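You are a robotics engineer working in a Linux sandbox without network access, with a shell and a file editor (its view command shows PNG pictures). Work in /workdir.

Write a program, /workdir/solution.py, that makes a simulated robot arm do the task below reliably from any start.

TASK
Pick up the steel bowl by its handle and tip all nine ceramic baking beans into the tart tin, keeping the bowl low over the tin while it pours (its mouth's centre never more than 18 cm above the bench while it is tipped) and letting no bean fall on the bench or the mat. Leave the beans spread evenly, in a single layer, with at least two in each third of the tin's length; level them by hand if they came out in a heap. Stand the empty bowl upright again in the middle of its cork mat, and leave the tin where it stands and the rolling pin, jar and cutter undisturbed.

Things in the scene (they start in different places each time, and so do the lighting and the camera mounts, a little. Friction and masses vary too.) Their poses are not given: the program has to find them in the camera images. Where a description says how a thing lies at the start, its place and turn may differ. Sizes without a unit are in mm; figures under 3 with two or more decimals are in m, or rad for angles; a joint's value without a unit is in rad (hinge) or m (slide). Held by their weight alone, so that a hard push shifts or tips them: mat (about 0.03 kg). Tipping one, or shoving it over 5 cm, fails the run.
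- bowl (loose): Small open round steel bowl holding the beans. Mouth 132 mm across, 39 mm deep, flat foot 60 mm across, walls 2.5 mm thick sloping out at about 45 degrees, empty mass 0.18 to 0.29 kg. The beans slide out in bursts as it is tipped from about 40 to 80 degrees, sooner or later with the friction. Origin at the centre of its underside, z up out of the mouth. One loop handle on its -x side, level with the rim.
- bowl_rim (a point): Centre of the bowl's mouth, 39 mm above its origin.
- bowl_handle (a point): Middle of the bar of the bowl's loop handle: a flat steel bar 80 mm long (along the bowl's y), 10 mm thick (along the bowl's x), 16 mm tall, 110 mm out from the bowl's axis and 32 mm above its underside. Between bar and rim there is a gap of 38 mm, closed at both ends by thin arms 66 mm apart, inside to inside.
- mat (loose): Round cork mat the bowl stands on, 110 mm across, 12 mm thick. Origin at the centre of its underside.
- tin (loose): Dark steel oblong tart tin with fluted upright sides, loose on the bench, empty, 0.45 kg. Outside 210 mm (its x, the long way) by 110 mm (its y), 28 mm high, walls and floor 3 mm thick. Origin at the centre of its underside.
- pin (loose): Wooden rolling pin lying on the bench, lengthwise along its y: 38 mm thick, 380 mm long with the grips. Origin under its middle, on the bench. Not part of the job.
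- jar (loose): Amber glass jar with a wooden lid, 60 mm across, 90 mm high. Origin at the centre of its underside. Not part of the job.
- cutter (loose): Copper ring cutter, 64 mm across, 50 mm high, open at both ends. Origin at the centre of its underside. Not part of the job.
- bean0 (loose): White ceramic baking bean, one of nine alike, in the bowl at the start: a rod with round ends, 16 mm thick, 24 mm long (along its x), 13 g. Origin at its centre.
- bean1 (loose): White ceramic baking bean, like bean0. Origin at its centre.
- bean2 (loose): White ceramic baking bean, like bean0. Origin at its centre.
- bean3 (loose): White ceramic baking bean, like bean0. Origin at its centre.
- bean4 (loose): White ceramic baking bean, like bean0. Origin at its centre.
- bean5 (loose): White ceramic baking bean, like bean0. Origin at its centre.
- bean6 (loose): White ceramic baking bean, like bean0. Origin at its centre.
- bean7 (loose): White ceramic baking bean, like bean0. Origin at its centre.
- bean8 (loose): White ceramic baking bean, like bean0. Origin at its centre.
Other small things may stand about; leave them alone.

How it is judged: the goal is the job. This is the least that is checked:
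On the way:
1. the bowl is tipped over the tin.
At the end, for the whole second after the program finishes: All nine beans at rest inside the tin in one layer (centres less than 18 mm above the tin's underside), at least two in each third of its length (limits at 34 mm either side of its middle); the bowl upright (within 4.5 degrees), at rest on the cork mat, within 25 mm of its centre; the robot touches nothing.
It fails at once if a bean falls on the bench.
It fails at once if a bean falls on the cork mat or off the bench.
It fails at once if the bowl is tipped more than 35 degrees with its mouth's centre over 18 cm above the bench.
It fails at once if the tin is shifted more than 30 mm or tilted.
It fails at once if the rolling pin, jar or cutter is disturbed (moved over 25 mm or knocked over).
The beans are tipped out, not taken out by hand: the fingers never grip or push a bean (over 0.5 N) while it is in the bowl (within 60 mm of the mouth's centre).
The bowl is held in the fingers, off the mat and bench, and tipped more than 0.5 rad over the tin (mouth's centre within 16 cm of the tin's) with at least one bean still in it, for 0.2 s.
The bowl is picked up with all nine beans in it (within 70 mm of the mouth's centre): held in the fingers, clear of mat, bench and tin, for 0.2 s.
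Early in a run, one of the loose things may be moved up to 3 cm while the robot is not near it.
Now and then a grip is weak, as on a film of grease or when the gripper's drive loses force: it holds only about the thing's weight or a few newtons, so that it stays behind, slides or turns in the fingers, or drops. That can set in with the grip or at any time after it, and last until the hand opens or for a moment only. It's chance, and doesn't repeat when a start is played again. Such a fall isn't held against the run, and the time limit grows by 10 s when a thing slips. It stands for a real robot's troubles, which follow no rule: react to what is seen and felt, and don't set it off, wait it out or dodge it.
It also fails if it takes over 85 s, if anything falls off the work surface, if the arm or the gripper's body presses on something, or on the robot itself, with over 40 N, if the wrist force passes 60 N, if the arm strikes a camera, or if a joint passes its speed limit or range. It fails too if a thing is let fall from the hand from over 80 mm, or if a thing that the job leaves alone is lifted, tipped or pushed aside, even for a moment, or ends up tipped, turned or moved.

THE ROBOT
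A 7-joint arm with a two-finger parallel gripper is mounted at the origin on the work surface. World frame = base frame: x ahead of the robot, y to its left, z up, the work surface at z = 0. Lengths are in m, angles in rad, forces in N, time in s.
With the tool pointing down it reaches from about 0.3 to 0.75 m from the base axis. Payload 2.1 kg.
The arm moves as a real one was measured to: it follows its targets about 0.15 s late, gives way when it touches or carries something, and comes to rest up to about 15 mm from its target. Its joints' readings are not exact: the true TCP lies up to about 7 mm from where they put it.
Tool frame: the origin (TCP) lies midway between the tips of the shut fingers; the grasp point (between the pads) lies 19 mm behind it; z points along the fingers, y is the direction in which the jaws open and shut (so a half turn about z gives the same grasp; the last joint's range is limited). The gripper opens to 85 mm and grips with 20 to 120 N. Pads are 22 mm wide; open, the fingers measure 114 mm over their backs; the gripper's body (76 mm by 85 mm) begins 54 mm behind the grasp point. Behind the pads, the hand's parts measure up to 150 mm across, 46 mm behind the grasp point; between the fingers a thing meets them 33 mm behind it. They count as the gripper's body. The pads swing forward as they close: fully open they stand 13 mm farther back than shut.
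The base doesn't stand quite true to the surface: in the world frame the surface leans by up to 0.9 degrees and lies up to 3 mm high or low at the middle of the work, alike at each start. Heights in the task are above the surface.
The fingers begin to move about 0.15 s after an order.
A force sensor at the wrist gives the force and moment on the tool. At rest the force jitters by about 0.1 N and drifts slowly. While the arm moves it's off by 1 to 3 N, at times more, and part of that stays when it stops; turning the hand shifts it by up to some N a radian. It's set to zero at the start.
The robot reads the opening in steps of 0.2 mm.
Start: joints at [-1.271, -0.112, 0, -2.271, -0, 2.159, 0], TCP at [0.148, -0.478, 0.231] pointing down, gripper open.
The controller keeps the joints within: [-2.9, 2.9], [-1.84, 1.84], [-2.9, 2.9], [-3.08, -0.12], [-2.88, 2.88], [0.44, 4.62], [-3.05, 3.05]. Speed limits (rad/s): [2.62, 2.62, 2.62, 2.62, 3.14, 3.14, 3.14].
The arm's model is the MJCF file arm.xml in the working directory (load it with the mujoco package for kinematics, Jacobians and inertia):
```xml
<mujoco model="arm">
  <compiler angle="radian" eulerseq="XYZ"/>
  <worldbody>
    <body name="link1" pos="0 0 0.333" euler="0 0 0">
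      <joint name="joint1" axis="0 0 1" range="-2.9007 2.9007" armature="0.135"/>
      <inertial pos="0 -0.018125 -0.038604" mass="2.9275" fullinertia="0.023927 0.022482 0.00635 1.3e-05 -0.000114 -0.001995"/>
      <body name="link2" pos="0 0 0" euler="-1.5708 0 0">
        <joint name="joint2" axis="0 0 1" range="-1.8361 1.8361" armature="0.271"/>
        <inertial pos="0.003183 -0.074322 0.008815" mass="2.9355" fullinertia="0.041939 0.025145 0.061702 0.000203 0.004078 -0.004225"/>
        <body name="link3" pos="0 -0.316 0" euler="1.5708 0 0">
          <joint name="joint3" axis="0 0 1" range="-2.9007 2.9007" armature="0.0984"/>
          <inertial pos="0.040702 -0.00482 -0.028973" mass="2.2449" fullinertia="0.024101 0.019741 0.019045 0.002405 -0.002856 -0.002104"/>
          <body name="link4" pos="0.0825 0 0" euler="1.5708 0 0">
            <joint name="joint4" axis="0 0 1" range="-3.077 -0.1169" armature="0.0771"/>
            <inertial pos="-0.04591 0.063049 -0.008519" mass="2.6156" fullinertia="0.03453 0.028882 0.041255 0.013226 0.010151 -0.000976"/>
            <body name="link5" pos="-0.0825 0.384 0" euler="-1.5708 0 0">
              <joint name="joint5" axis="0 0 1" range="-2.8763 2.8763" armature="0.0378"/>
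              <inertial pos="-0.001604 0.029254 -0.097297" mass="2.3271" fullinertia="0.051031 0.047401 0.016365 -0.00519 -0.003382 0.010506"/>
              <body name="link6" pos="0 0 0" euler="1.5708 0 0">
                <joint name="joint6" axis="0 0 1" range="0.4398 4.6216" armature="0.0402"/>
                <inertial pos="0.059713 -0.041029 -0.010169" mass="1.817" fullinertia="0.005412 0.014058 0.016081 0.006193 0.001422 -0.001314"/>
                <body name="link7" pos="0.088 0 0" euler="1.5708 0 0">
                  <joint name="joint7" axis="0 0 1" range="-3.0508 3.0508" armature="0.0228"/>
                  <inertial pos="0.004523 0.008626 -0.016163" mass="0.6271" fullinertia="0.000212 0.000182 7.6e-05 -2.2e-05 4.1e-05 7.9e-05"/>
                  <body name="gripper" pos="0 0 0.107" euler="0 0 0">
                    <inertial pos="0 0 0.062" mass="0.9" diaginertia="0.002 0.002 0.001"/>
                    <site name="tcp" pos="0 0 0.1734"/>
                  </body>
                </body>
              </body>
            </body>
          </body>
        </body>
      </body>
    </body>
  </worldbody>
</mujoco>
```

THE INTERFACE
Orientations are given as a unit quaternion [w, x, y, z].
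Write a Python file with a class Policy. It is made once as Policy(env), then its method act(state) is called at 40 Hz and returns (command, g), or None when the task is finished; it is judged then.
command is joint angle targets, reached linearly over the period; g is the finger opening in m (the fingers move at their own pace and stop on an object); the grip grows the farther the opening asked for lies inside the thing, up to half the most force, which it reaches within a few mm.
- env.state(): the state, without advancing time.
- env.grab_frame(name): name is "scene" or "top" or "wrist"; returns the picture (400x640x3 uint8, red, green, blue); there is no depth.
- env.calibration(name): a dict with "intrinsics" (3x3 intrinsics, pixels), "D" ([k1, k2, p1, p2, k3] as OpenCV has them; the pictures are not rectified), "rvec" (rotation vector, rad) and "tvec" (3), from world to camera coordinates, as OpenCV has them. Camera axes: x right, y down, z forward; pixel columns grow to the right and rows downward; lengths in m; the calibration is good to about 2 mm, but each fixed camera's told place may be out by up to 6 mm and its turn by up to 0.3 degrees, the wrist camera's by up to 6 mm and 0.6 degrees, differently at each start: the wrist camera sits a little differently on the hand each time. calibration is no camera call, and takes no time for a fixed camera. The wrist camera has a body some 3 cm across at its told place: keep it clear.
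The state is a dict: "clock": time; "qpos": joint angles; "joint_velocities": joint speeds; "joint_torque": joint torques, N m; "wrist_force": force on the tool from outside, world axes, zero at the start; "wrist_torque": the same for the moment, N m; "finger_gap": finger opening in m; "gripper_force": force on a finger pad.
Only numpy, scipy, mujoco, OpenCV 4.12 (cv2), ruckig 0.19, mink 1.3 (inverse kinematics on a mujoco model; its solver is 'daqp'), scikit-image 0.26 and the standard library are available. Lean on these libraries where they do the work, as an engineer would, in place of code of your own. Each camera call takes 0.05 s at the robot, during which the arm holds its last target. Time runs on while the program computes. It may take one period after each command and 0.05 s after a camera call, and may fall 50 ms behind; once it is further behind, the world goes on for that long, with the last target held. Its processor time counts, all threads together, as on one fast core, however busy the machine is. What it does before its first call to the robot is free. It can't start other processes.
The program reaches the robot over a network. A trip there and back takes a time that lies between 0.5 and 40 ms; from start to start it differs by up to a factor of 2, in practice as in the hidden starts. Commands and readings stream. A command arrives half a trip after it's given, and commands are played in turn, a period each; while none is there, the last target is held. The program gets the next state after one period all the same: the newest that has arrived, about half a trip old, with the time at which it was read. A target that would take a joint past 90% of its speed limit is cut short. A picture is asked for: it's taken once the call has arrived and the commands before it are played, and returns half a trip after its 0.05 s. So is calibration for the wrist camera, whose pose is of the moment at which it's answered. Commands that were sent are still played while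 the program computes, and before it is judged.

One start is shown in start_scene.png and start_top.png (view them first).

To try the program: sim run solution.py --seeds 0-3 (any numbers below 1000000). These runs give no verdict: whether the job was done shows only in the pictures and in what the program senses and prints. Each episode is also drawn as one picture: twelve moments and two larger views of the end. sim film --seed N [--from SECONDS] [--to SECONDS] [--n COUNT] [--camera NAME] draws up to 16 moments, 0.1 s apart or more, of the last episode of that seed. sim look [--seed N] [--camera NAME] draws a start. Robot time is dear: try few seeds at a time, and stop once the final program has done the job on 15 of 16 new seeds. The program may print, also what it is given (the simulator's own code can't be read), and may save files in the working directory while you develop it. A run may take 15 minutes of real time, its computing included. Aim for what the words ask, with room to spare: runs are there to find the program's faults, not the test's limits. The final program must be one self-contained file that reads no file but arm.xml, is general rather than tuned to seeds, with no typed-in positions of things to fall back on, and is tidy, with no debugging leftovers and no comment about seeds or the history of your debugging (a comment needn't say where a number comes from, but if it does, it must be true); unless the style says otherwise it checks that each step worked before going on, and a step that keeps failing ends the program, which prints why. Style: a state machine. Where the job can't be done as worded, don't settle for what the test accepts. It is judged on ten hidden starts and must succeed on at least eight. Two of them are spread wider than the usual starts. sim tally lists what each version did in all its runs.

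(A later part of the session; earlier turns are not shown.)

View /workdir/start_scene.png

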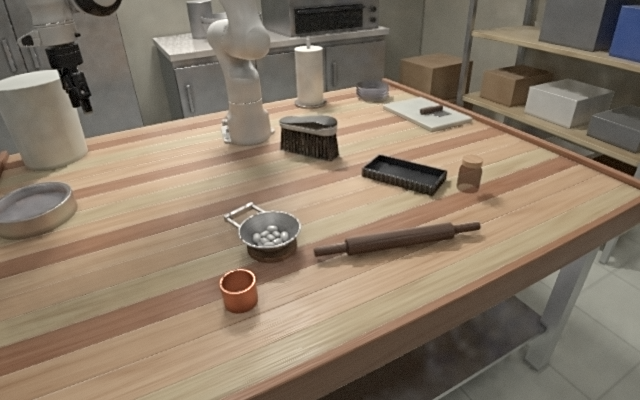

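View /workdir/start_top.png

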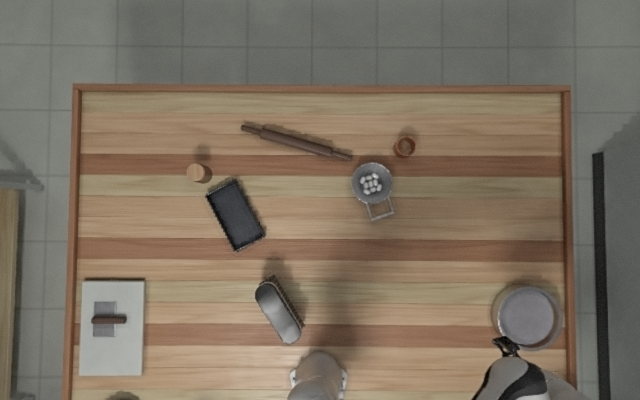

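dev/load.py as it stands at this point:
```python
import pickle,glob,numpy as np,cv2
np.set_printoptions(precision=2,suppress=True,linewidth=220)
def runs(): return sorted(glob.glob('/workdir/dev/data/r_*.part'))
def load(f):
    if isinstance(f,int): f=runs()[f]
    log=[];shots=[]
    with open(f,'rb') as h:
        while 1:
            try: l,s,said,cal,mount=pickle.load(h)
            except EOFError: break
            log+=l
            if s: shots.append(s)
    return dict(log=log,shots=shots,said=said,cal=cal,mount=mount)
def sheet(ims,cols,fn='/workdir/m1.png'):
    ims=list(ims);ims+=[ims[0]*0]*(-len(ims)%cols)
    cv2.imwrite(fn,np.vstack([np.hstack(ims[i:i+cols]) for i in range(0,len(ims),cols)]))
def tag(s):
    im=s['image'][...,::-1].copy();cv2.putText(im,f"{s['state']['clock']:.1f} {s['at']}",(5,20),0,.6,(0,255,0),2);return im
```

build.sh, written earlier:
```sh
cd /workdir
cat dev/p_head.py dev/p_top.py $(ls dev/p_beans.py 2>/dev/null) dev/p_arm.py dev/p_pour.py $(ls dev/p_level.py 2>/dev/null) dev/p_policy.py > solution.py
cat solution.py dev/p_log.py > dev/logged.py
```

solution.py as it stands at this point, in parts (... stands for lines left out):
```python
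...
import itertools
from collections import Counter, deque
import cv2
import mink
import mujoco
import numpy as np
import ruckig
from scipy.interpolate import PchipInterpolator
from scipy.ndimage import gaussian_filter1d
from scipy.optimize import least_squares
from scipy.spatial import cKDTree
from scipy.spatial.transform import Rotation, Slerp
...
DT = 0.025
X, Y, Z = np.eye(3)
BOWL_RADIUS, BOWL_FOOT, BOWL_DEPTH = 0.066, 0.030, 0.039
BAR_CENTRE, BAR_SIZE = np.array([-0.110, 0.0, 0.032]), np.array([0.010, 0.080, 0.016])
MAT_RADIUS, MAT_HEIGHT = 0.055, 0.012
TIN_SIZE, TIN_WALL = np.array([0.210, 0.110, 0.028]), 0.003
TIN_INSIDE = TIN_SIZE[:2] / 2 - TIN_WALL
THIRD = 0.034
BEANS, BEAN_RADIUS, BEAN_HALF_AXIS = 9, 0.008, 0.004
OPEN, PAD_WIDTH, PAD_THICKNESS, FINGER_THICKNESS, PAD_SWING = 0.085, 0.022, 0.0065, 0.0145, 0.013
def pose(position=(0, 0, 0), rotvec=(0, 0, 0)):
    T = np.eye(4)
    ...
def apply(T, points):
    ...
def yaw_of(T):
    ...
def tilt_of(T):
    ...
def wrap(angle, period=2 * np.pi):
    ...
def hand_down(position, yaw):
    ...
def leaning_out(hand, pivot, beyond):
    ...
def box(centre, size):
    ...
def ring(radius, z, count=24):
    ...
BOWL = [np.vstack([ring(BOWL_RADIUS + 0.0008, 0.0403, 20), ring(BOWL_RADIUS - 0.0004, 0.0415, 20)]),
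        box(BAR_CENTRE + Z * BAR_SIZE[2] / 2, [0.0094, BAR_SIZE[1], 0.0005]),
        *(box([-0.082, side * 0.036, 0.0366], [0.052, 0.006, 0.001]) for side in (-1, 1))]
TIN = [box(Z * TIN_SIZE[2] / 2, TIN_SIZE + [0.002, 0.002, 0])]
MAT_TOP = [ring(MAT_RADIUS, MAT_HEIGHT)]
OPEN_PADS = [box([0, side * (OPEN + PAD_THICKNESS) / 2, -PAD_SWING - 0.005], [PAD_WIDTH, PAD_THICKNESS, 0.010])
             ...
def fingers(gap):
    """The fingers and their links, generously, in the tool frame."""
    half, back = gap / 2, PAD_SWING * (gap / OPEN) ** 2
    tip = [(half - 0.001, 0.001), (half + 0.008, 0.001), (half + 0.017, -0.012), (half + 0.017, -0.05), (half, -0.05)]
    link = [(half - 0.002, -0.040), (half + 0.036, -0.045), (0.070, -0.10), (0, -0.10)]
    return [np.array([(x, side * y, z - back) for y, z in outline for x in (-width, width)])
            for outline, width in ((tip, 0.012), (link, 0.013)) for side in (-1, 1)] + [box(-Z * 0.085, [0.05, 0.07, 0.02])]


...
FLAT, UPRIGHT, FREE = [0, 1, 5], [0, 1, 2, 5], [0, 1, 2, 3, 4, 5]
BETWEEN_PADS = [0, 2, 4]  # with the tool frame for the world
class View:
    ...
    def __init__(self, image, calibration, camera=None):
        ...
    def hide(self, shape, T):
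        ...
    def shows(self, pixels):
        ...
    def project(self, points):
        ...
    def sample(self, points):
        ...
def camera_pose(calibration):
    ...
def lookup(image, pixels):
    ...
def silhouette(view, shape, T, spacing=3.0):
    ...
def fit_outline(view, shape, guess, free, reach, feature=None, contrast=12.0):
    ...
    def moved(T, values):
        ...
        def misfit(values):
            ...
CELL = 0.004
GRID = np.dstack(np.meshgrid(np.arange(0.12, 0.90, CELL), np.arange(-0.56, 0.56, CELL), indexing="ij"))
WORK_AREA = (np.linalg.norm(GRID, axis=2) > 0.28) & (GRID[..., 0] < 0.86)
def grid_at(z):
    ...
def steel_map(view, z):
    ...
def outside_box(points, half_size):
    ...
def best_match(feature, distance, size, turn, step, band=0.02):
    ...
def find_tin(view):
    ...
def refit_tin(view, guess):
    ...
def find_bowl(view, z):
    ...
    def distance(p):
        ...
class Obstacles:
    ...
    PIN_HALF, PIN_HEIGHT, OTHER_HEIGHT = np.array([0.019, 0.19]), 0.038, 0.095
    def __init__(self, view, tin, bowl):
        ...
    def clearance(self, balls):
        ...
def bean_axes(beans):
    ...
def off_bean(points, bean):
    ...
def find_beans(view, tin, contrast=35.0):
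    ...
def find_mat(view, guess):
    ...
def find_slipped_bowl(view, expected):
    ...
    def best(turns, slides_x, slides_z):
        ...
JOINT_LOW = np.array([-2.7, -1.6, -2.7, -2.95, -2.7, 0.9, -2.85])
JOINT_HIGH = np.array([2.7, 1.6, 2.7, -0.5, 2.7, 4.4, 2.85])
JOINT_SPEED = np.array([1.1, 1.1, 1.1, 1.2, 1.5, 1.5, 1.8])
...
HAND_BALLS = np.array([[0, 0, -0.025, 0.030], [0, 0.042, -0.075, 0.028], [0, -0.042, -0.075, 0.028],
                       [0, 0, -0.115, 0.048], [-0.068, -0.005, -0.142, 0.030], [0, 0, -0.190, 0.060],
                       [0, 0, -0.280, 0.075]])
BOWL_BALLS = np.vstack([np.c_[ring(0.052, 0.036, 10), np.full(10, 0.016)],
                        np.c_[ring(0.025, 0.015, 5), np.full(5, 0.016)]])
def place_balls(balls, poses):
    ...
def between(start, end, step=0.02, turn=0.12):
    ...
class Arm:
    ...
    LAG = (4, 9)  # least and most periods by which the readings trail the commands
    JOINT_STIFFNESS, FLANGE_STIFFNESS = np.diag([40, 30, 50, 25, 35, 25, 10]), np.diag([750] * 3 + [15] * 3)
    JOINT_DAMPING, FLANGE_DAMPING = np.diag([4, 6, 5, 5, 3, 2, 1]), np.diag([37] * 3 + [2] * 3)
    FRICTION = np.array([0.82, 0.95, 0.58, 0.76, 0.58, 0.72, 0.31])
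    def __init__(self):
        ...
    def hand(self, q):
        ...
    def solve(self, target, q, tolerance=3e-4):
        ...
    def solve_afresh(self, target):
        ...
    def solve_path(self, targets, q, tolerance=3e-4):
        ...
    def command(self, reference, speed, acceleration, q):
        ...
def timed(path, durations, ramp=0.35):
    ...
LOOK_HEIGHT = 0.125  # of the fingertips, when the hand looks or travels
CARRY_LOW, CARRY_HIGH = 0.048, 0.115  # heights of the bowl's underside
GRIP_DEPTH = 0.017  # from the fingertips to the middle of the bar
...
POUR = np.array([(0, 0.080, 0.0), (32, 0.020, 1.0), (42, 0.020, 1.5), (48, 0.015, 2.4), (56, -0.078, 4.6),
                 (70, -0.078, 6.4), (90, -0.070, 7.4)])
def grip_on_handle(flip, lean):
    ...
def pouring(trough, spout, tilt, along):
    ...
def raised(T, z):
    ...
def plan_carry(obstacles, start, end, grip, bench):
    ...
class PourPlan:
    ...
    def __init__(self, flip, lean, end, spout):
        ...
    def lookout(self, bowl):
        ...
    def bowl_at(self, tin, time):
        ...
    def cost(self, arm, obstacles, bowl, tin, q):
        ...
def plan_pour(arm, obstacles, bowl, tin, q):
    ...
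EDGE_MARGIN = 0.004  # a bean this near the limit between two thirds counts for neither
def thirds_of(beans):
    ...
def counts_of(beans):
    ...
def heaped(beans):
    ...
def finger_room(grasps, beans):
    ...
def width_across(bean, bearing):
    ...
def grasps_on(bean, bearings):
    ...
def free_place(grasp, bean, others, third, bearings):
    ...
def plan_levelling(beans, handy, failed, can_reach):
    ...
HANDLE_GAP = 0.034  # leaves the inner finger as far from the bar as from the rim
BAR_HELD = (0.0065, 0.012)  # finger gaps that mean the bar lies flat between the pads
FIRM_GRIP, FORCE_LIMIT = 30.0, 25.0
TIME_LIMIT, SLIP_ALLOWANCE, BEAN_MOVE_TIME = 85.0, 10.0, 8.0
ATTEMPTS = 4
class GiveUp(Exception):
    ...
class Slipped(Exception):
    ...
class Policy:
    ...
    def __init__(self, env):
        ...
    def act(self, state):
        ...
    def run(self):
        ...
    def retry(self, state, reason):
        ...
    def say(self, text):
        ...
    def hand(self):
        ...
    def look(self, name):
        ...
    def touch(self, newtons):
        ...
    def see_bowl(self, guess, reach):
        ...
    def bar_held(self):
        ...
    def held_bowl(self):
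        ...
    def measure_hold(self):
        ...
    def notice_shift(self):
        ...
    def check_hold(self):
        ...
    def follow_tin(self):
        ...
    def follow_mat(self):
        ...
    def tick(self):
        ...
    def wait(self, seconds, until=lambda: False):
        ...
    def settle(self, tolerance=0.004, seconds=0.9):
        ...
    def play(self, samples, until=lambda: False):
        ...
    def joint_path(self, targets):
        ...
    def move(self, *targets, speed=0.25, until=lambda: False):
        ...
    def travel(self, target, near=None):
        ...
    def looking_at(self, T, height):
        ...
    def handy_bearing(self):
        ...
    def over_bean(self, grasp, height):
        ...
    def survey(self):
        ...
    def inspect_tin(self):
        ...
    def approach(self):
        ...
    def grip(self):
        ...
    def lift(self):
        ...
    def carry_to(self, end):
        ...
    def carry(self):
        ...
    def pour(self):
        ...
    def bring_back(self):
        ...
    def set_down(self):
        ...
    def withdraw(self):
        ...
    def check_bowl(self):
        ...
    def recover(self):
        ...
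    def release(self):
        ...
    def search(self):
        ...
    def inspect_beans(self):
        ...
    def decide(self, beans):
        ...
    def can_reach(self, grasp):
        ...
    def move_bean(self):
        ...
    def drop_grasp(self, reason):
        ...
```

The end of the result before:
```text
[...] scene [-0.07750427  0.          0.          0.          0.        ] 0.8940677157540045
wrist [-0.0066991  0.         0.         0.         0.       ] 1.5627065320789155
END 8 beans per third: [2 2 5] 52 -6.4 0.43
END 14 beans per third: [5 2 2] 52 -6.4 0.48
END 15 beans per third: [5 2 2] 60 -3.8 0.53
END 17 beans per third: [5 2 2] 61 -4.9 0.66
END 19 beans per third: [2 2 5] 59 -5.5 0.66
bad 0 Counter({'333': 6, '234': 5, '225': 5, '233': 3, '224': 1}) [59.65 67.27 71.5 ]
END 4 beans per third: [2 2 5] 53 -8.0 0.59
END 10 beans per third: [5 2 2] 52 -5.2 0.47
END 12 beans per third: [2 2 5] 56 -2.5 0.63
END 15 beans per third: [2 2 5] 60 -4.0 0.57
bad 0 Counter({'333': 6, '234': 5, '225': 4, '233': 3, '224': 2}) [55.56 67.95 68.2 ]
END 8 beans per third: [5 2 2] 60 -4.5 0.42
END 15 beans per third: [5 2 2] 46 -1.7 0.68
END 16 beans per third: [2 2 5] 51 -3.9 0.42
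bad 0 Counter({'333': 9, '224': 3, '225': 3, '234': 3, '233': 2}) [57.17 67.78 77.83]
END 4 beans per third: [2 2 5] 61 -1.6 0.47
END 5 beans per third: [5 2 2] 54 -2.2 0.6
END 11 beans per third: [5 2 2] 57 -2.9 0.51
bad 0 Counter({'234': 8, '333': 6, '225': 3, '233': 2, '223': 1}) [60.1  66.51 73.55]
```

```bash
cd /workdir && awk 'length>120{print FILENAME": "FNR": "length": "$0}' solution.py; python - <<'E'
import re,ast,collections
s=open('solution.py').read();t=ast.parse(s)
names=set()
for n in ast.walk(t):
    if isinstance(n,(ast.FunctionDef,ast.ClassDef)): names.add(n.name)
    if isinstance(n,ast.Name) and isinstance(n.ctx,ast.Store): names.add(n.id)
    if isinstance(n,ast.Attribute) and isinstance(n.ctx,ast.Store): names.add(n.attr)
    if isinstance(n,ast.alias): names.add(n.asname or n.name)
    if isinstance(n,ast.arg): names.add(n.arg)
print([n for n in names if len(re.findall(r'\b'+n+r'\b',s))<2])
E
sed -n '/def recover/,/def release/p' solution.py
```

```text
solution.py: 94: 124:             for outline, width in ((tip, 0.012), (link, 0.013)) for side in (-1, 1)] + [box(-Z * 0.085, [0.05, 0.07, 0.02])]
solution.py: 228: 123:     """The pose on the grid, within `turn` degrees, at which the feature is high just inside an outline and low outside."""
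solution.py: 676: 121:     which alternates with move_bean until the beans lie evenly. A slip leads through recover and search back to approach.
solution.py: 1011: 128:         self.say(f"the bowl stands {1000 * off_centre:.0f} mm off the mat's centre, tilted {np.degrees(tilt_of(bowl)):.0f} deg")
['Policy', 'act', 'max_jerk', 'max_velocity', 'max_acceleration', 'target_position']
    def recover(self):
        """Take a bowl that is still clamped back to its mat for a new grip; set one that dangles down where it is."""
        self.bowl = self.held_bowl()
        yield from self.wait(0.4)
        if self.bar_held() and self.state["gripper_force"] > 1:
            self.holding = True
            self.notice_shift()
            return self.bring_back
        if self.state["finger_gap"] > BAR_HELD[0]:
            drop = apply(self.bowl, BAR_CENTRE)[2] - BAR_CENTRE[2] - self.tin[2, 3]
            yield from self.move(pose(-Z * drop) @ self.arm.hand(self.reference), speed=0.05, until=self.touch(5))
        return self.release

    def release(self):
```

```bash
cd /workdir && python - <<'E'
def sub(p,a,b):
    s=open(p).read();assert a in s,a;open(p,'w').write(s.replace(a,b))
sub('dev/p_head.py','''    return [np.array([(x, side * y, z - back) for y, z in outline for x in (-width, width)])
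            for outline, width in ((tip, 0.012), (link, 0.013)) for side in (-1, 1)] + [box(-Z * 0.085, [0.05, 0.07, 0.02])]''','''    palm = box(-Z * 0.085, [0.05, 0.07, 0.02])
    return [palm] + [np.array([(x, side * y, z - back) for y, z in outline for x in (-width, width)])
                     for outline, width in ((tip, 0.012), (link, 0.013)) for side in (-1, 1)]''')
sub('dev/p_top.py','The pose on the grid, within `turn` degrees, at which the feature is high just inside an outline and low outside.','The pose on the grid, within `turn` degrees, with the feature high just inside an outline and low outside.')
sub('dev/p_policy.py','A slip leads through recover and search back to approach.','A slip leads through recover back to approach.')
sub('dev/p_policy.py','''        self.say(f"the bowl stands {1000 * off_centre:.0f} mm off the mat's centre, tilted {np.degrees(tilt_of(bowl)):.0f} deg")''','''        self.say(f"the bowl stands {1000 * off_centre:.0f} mm off the mat's centre, "
                 f"tilted {np.degrees(tilt_of(bowl)):.0f} deg")''')
E
sh dev/build.sh; awk 'length>120' solution.py; python dev/dry.py 5 3; sim run solution.py --seeds 100-103
```

```text
bad 0 Counter({'333': 2, '234': 1}) [59.95 64.51 65.65]
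seed 100: ran (65.15 s, 1.35 s of it while the program computed)
  peaks (forces smoothed over 0.04 s; joint_speed as a share of its limit): {'wrist_N': 5.67, 'joint_speed': 0.59}
  printed:
      0.0 s  survey
      0.1 s  inspect_tin
      2.6 s  approach
      6.1 s  grip
      7.9 s  lift
      9.4 s  carry
     12.7 s  pour
     25.4 s  bring_back
     28.0 s  set_down
     31.3 s  check_bowl
     31.4 s  the bowl stands 2 mm off the mat's centre, tilted 1 deg
     31.4 s  inspect_beans
     33.4 s  beans per third: [0 6 2]
     33.4 s  move_bean
     39.4 s  inspect_beans
     41.0 s  beans per third: [1 6 2]
     41.0 s  move_bean
     46.9 s  inspect_beans
     48.5 s  beans per third: [2 5 2]
     48.5 s  move_bean
     54.8 s  inspect_beans
     56.3 s  beans per third: [3 4 2]
     56.3 s  move_bean
     62.5 s  inspect_beans
     63.8 s  beans per third: [3 3 3]
     63.8 s  done
seed 101: stopped at 23.47 s: the arm or the gripper's body pressed on something with over 40 N (arm wrist1 on block_brush_near0_c0) (23.47 s, 0.94 s of it while the program computed)
  peaks (forces smoothed over 0.04 s; joint_speed as a share of its limit): {'wrist_N': 5.91, 'joint_speed': 0.47}
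  printed:
      0.0 s  survey
      0.1 s  inspect_tin
      2.9 s  approach
      6.0 s  grip
      7.9 s  lift
      9.2 s  carry
     13.8 s  pour
seed 102: ran (67.55 s, 1.76 s of it while the program computed)
  peaks (forces smoothed over 0.04 s; joint_speed as a share of its limit): {'wrist_N': 6.56, 'joint_speed': 0.59}
  printed:
      0.0 s  survey
      0.1 s  inspect_tin
      2.9 s  approach
      6.9 s  grip
      8.9 s  lift
      9.1 s  the bowl slipped: the grip has gone slack
      9.1 s  recover
      9.6 s  bring_back
     10.7 s  set_down
     13.9 s  check_bowl
     14.0 s  the bowl stands 3 mm off the mat's centre, tilted 2 deg
     14.0 s  approach
     16.7 s  grip
     18.5 s  lift
     19.9 s  carry
     23.6 s  pour
     35.9 s  bring_back
     38.2 s  set_down
     42.0 s  check_bowl
     42.1 s  the bowl stands 3 mm off the mat's centre, tilted 1 deg
     42.1 s  inspect_beans
     44.5 s  beans per third: [0 5 1]
     44.5 s  move_bean
     50.0 s  inspect_beans
     51.3 s  beans per third: [1 4 1]
     51.3 s  move_bean
     57.1 s  inspect_beans
     58.6 s  beans per third: [2 5 1]
     58.6 s  move_bean
     64.9 s  inspect_beans
     66.2 s  beans per third: [2 3 2]
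     66.2 s  done
seed 103: ran (41.12 s, 1.09 s of it while the program computed)
  peaks (forces smoothed over 0.04 s; joint_speed as a share of its limit): {'wrist_N': 10.32, 'joint_speed': 0.59}
  printed:
      0.0 s  survey
      0.1 s  inspect_tin
      2.8 s  approach
      5.7 s  grip
      7.5 s  lift
      9.0 s  carry
     11.9 s  pour
     24.2 s  bring_back
     26.4 s  set_down
     29.8 s  check_bowl
     29.9 s  the bowl stands 3 mm off the mat's centre, tilted 1 deg
     29.9 s  inspect_beans
     31.3 s  beans per third: [1 6 2]
     31.3 s  move_bean
     38.3 s  inspect_beans
     39.7 s  beans per third: [2 5 2]
     39.7 s  done
seed 100 drawn, picture: /workdir/pics/film_26_100.png
seed 101 drawn, picture: /workdir/pics/film_26_101.png
seed 102 drawn, picture: /workdir/pics/film_26_102.png
seed 103 drawn, picture: /workdir/pics/film_26_103.png
4 run
```

View /workdir/pics/film_26_101.png

```bash
cd /workdir && sim tally | tail -3; sim look --seed 101 --camera top; sim film --seed 101 --from 13 --to 23.5 --n 12
```

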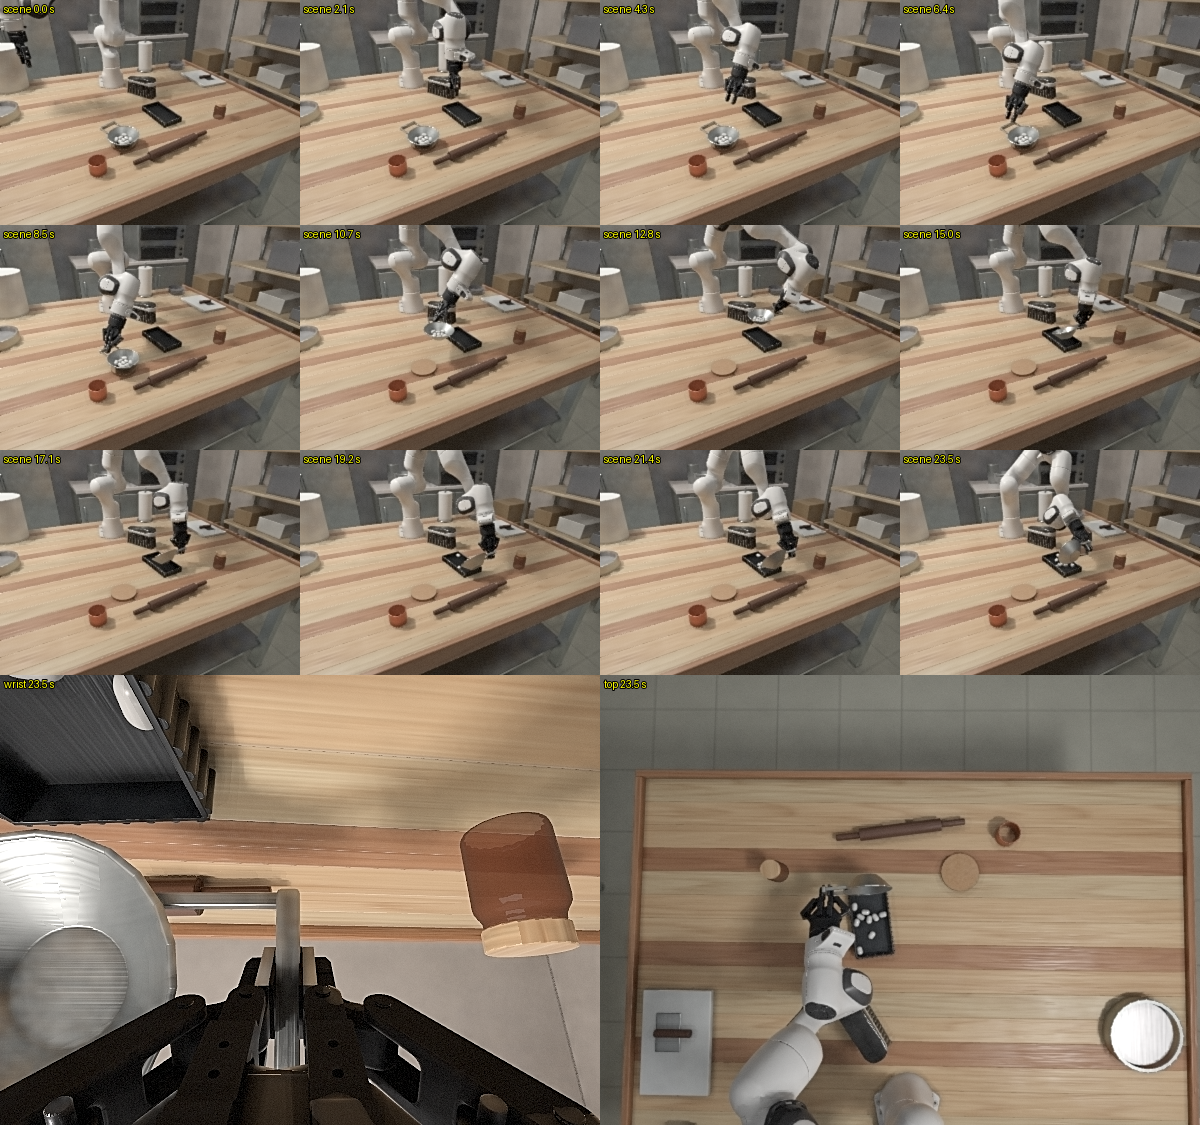

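```text
version 10, dev/fault12.py: 1 runs, on seeds 12; peak wrist force 7 N, highest fall 49 mm, largest shift of a thing to be left alone 0 mm
version 11, dev/fault13.py: 1 runs, on seeds 13; peak wrist force 9 N, highest fall 23 mm, largest shift of a thing to be left alone 13 mm
version 12, solution.py as it stands: 4 runs, on seeds 100-103; peak wrist force 10 N, highest fall 26 mm, largest shift of a thing to be left alone 3 mm
picture: /workdir/pics/look_44.png
picture: /workdir/pics/part_3_101.png
```

View /workdir/pics/look_44.png

View /workdir/pics/part_3_101.png

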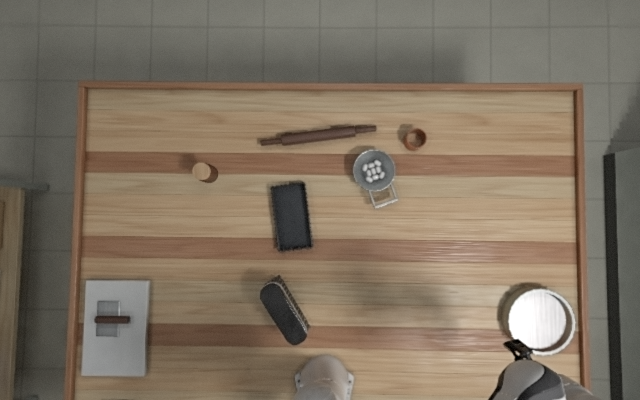

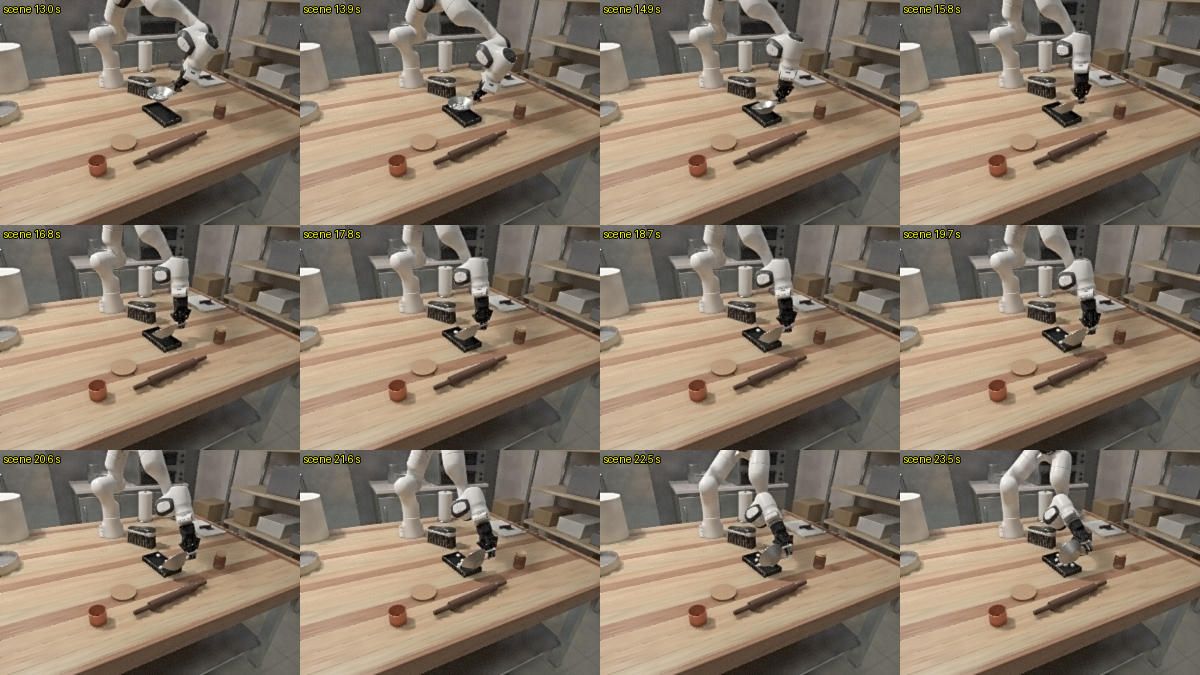

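```bash
cd /workdir && mkdir -p dev/looks && for s in $(seq 300 323); do for c in top scene; do f=$(sim look --seed $s --camera $c | awk '{print $2}'); mv $f dev/looks/${c}_$s.png; done; done; python - <<'E'
import cv2,numpy as np
for c,crop in (('top',(slice(70,400),slice(70,600))),('scene',(slice(40,400),slice(0,578)))):
    ims=[cv2.resize(cv2.imread(f'dev/looks/{c}_{s}.png')[crop],(400,250),interpolation=cv2.INTER_AREA) for s in range(300,324)]
    for i,im in enumerate(ims): cv2.putText(im,str(300+i),(3,15),0,.5,(0,255,0),1)
    cv2.imwrite(f'm_{c}.png',np.vstack([np.hstack(ims[i:i+4]) for i in range(0,24,4)]))
E
```

View /workdir/m_top.png

View /workdir/m_scene.png

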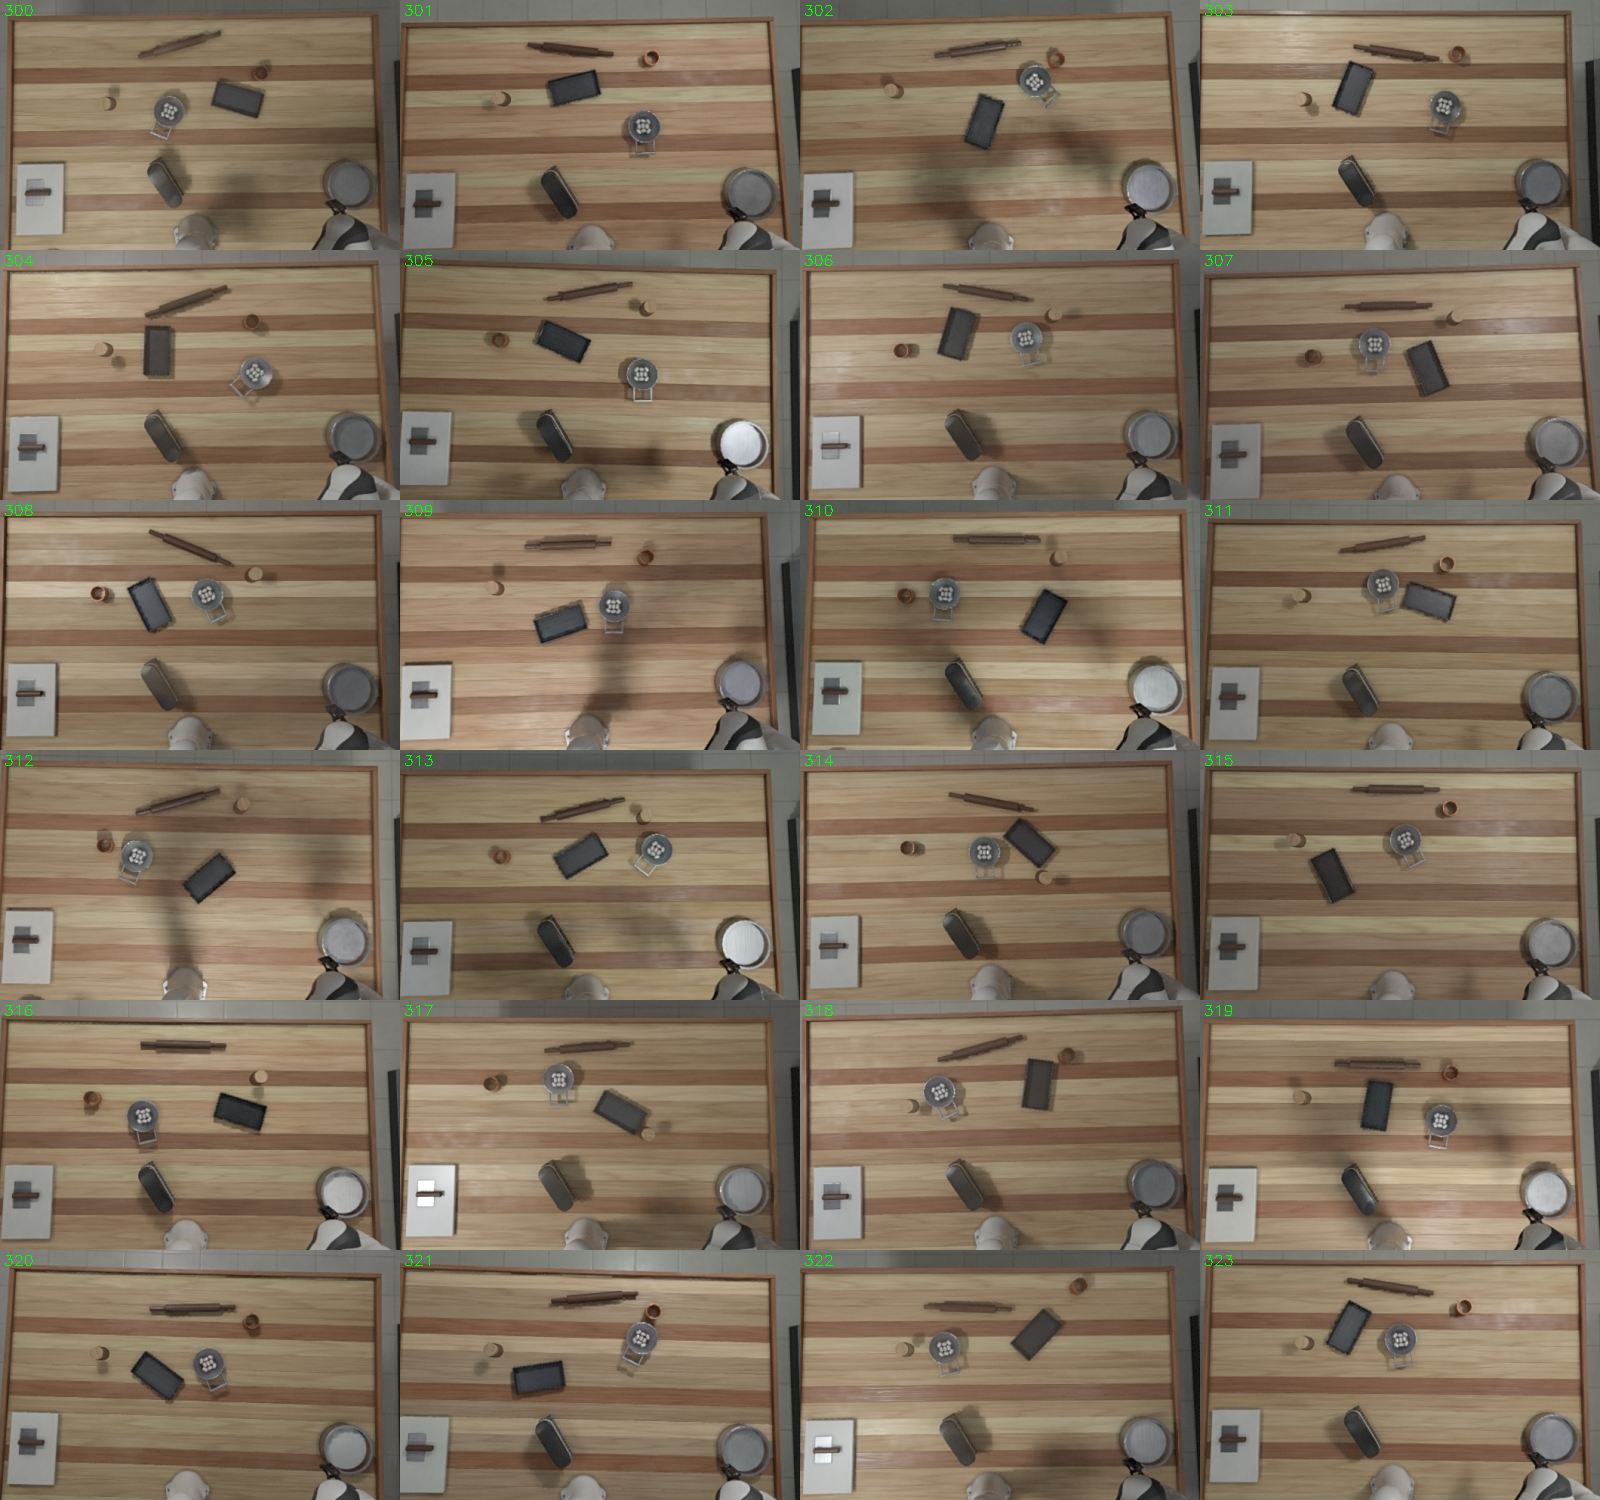

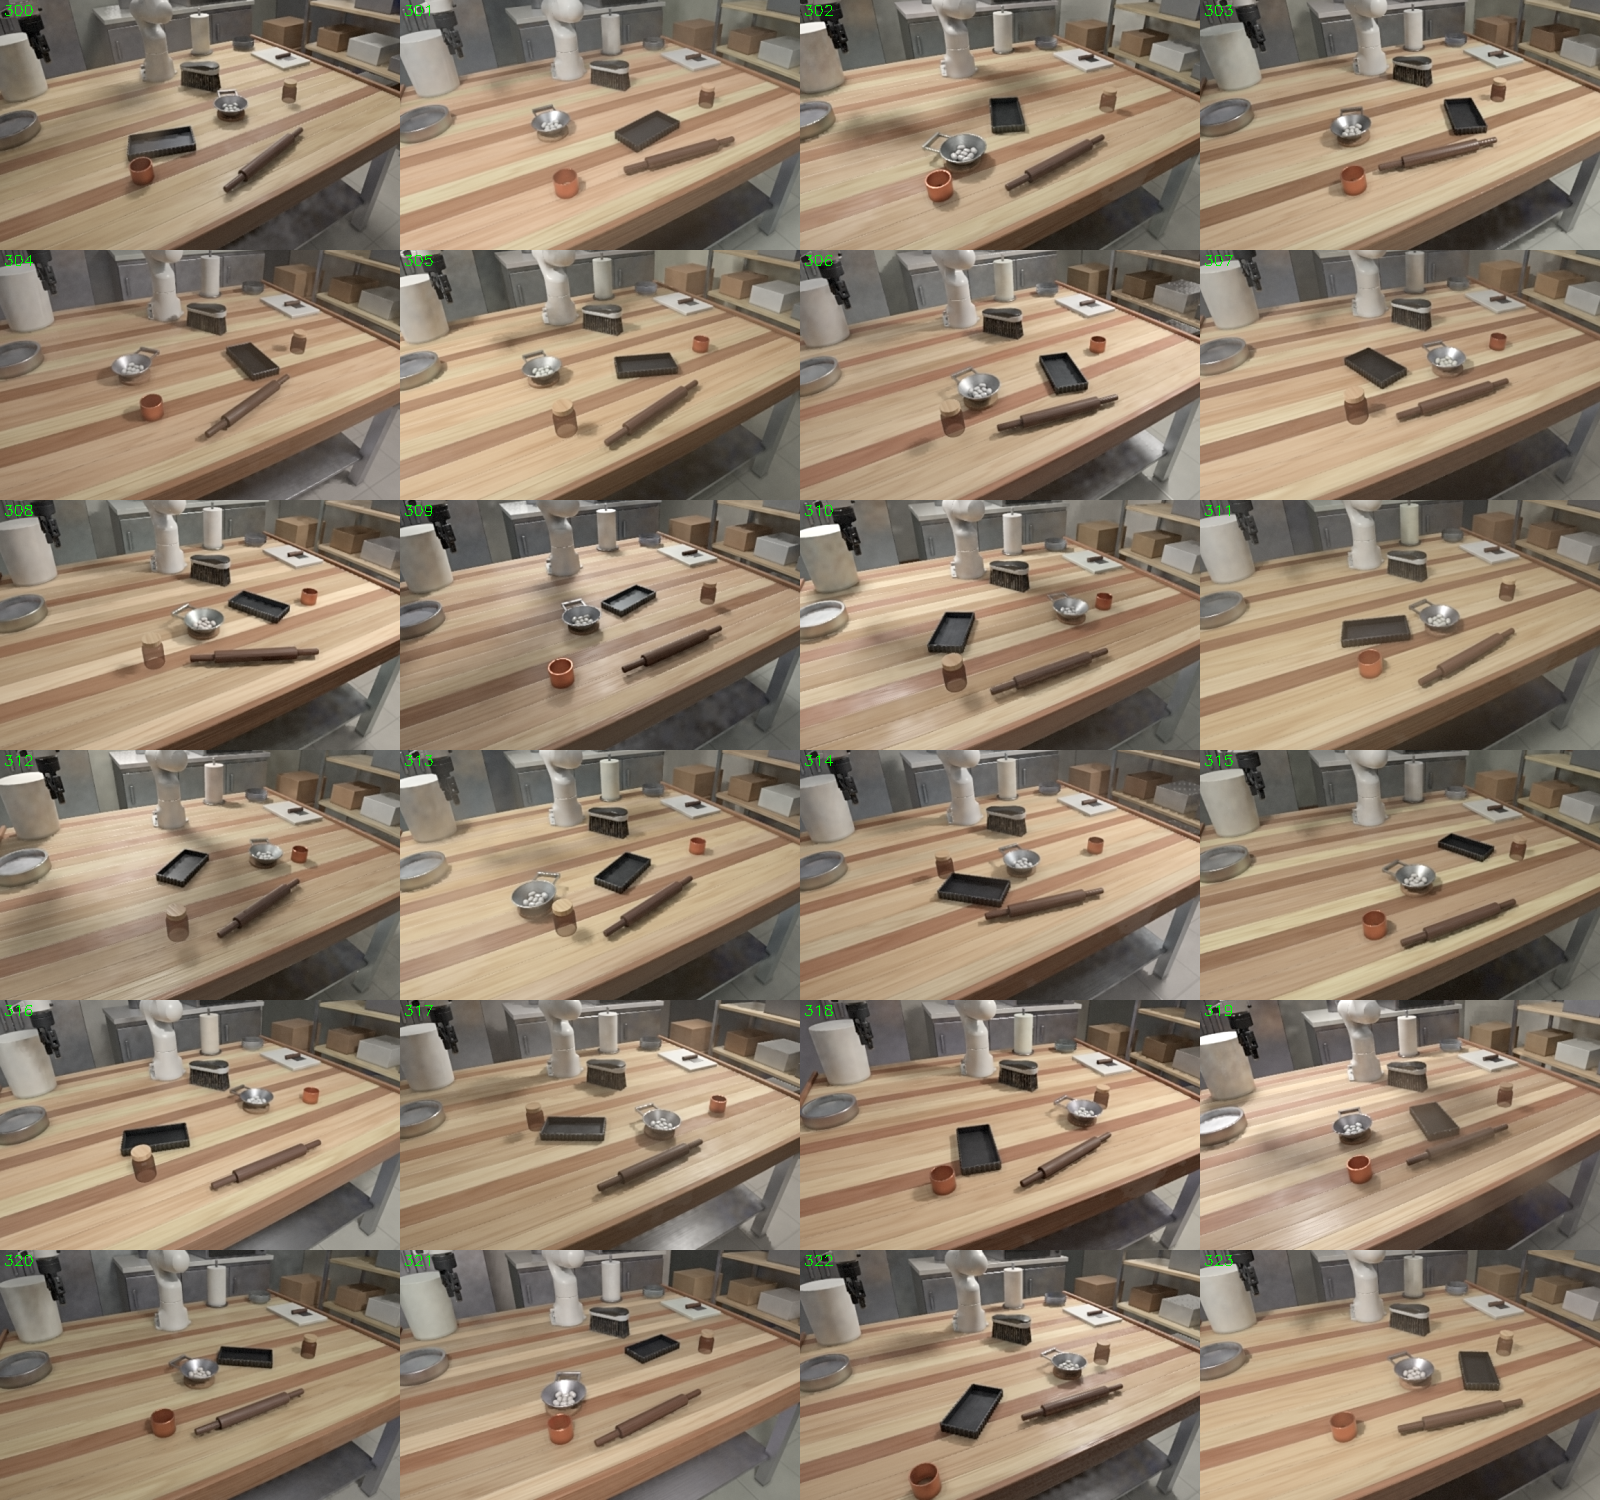

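```bash
cd /workdir && cat > dev/brush.py <<'E'
from load import *
exec(open('/workdir/solution.py').read())
D=load(10);top=[s for s in D['shots'] if s['name']=='top'][0];sc=[s for s in D['shots'] if s['name']=='scene'][0]
vt=View(top['image'],D['cal']['top']);vs=View(sc['image'],D['cal']['scene'])
tin,_=find_tin(vt);bowl,_=fit_outline(vt,BOWL,find_bowl(vt,MAT_HEIGHT),FLAT,2);ob=Obstacles(vt,tin,bowl)
m=(ob.places[:,0]<.36)&(ob.places[:,1]>-.05)&(ob.places[:,1]<.3);P=ob.places[m];r=cv2.minAreaRect(P.astype(np.float32));print(r,len(P),vt.camera[:3,3],vs.camera[:3,3])
ims=[]
for v in (vt,vs):
    im=cv2.resize(v.image[...,::-1].astype(np.uint8),None,fx=4,fy=4,interpolation=cv2.INTER_CUBIC)
    c=cv2.boxPoints((r[0],(r[1][0]-.03,r[1][1]-.03),r[2]))
    for z,col in((0,(0,255,0)),(.1,(0,0,255)),(.15,(255,0,0))):
        cv2.polylines(im,[(v.project(np.c_[c,np.full(4,z)])*4).astype(np.int32)],True,col,1)
    if v is vt:
        for p in P: cv2.circle(im,tuple((v.project(np.r_[p,.045])*4).astype(int)),2,(0,255,255),-1)
    u=(v.project(np.r_[r[0],.06])*4).astype(int);y0=min(max(0,u[1]-250),1100);ims.append(im[y0:y0+500,u[0]-300:u[0]+300])
sheet(ims,2)
E
python dev/brush.py
```

View /workdir/m1.png

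```text
((0.20927999913692474, 0.13096000254154205), (0.2231999933719635, 0.11039999127388), 36.86989974975586) 111 [0.5  0.04 1.21] [ 1.3  -0.38  0.56]
```

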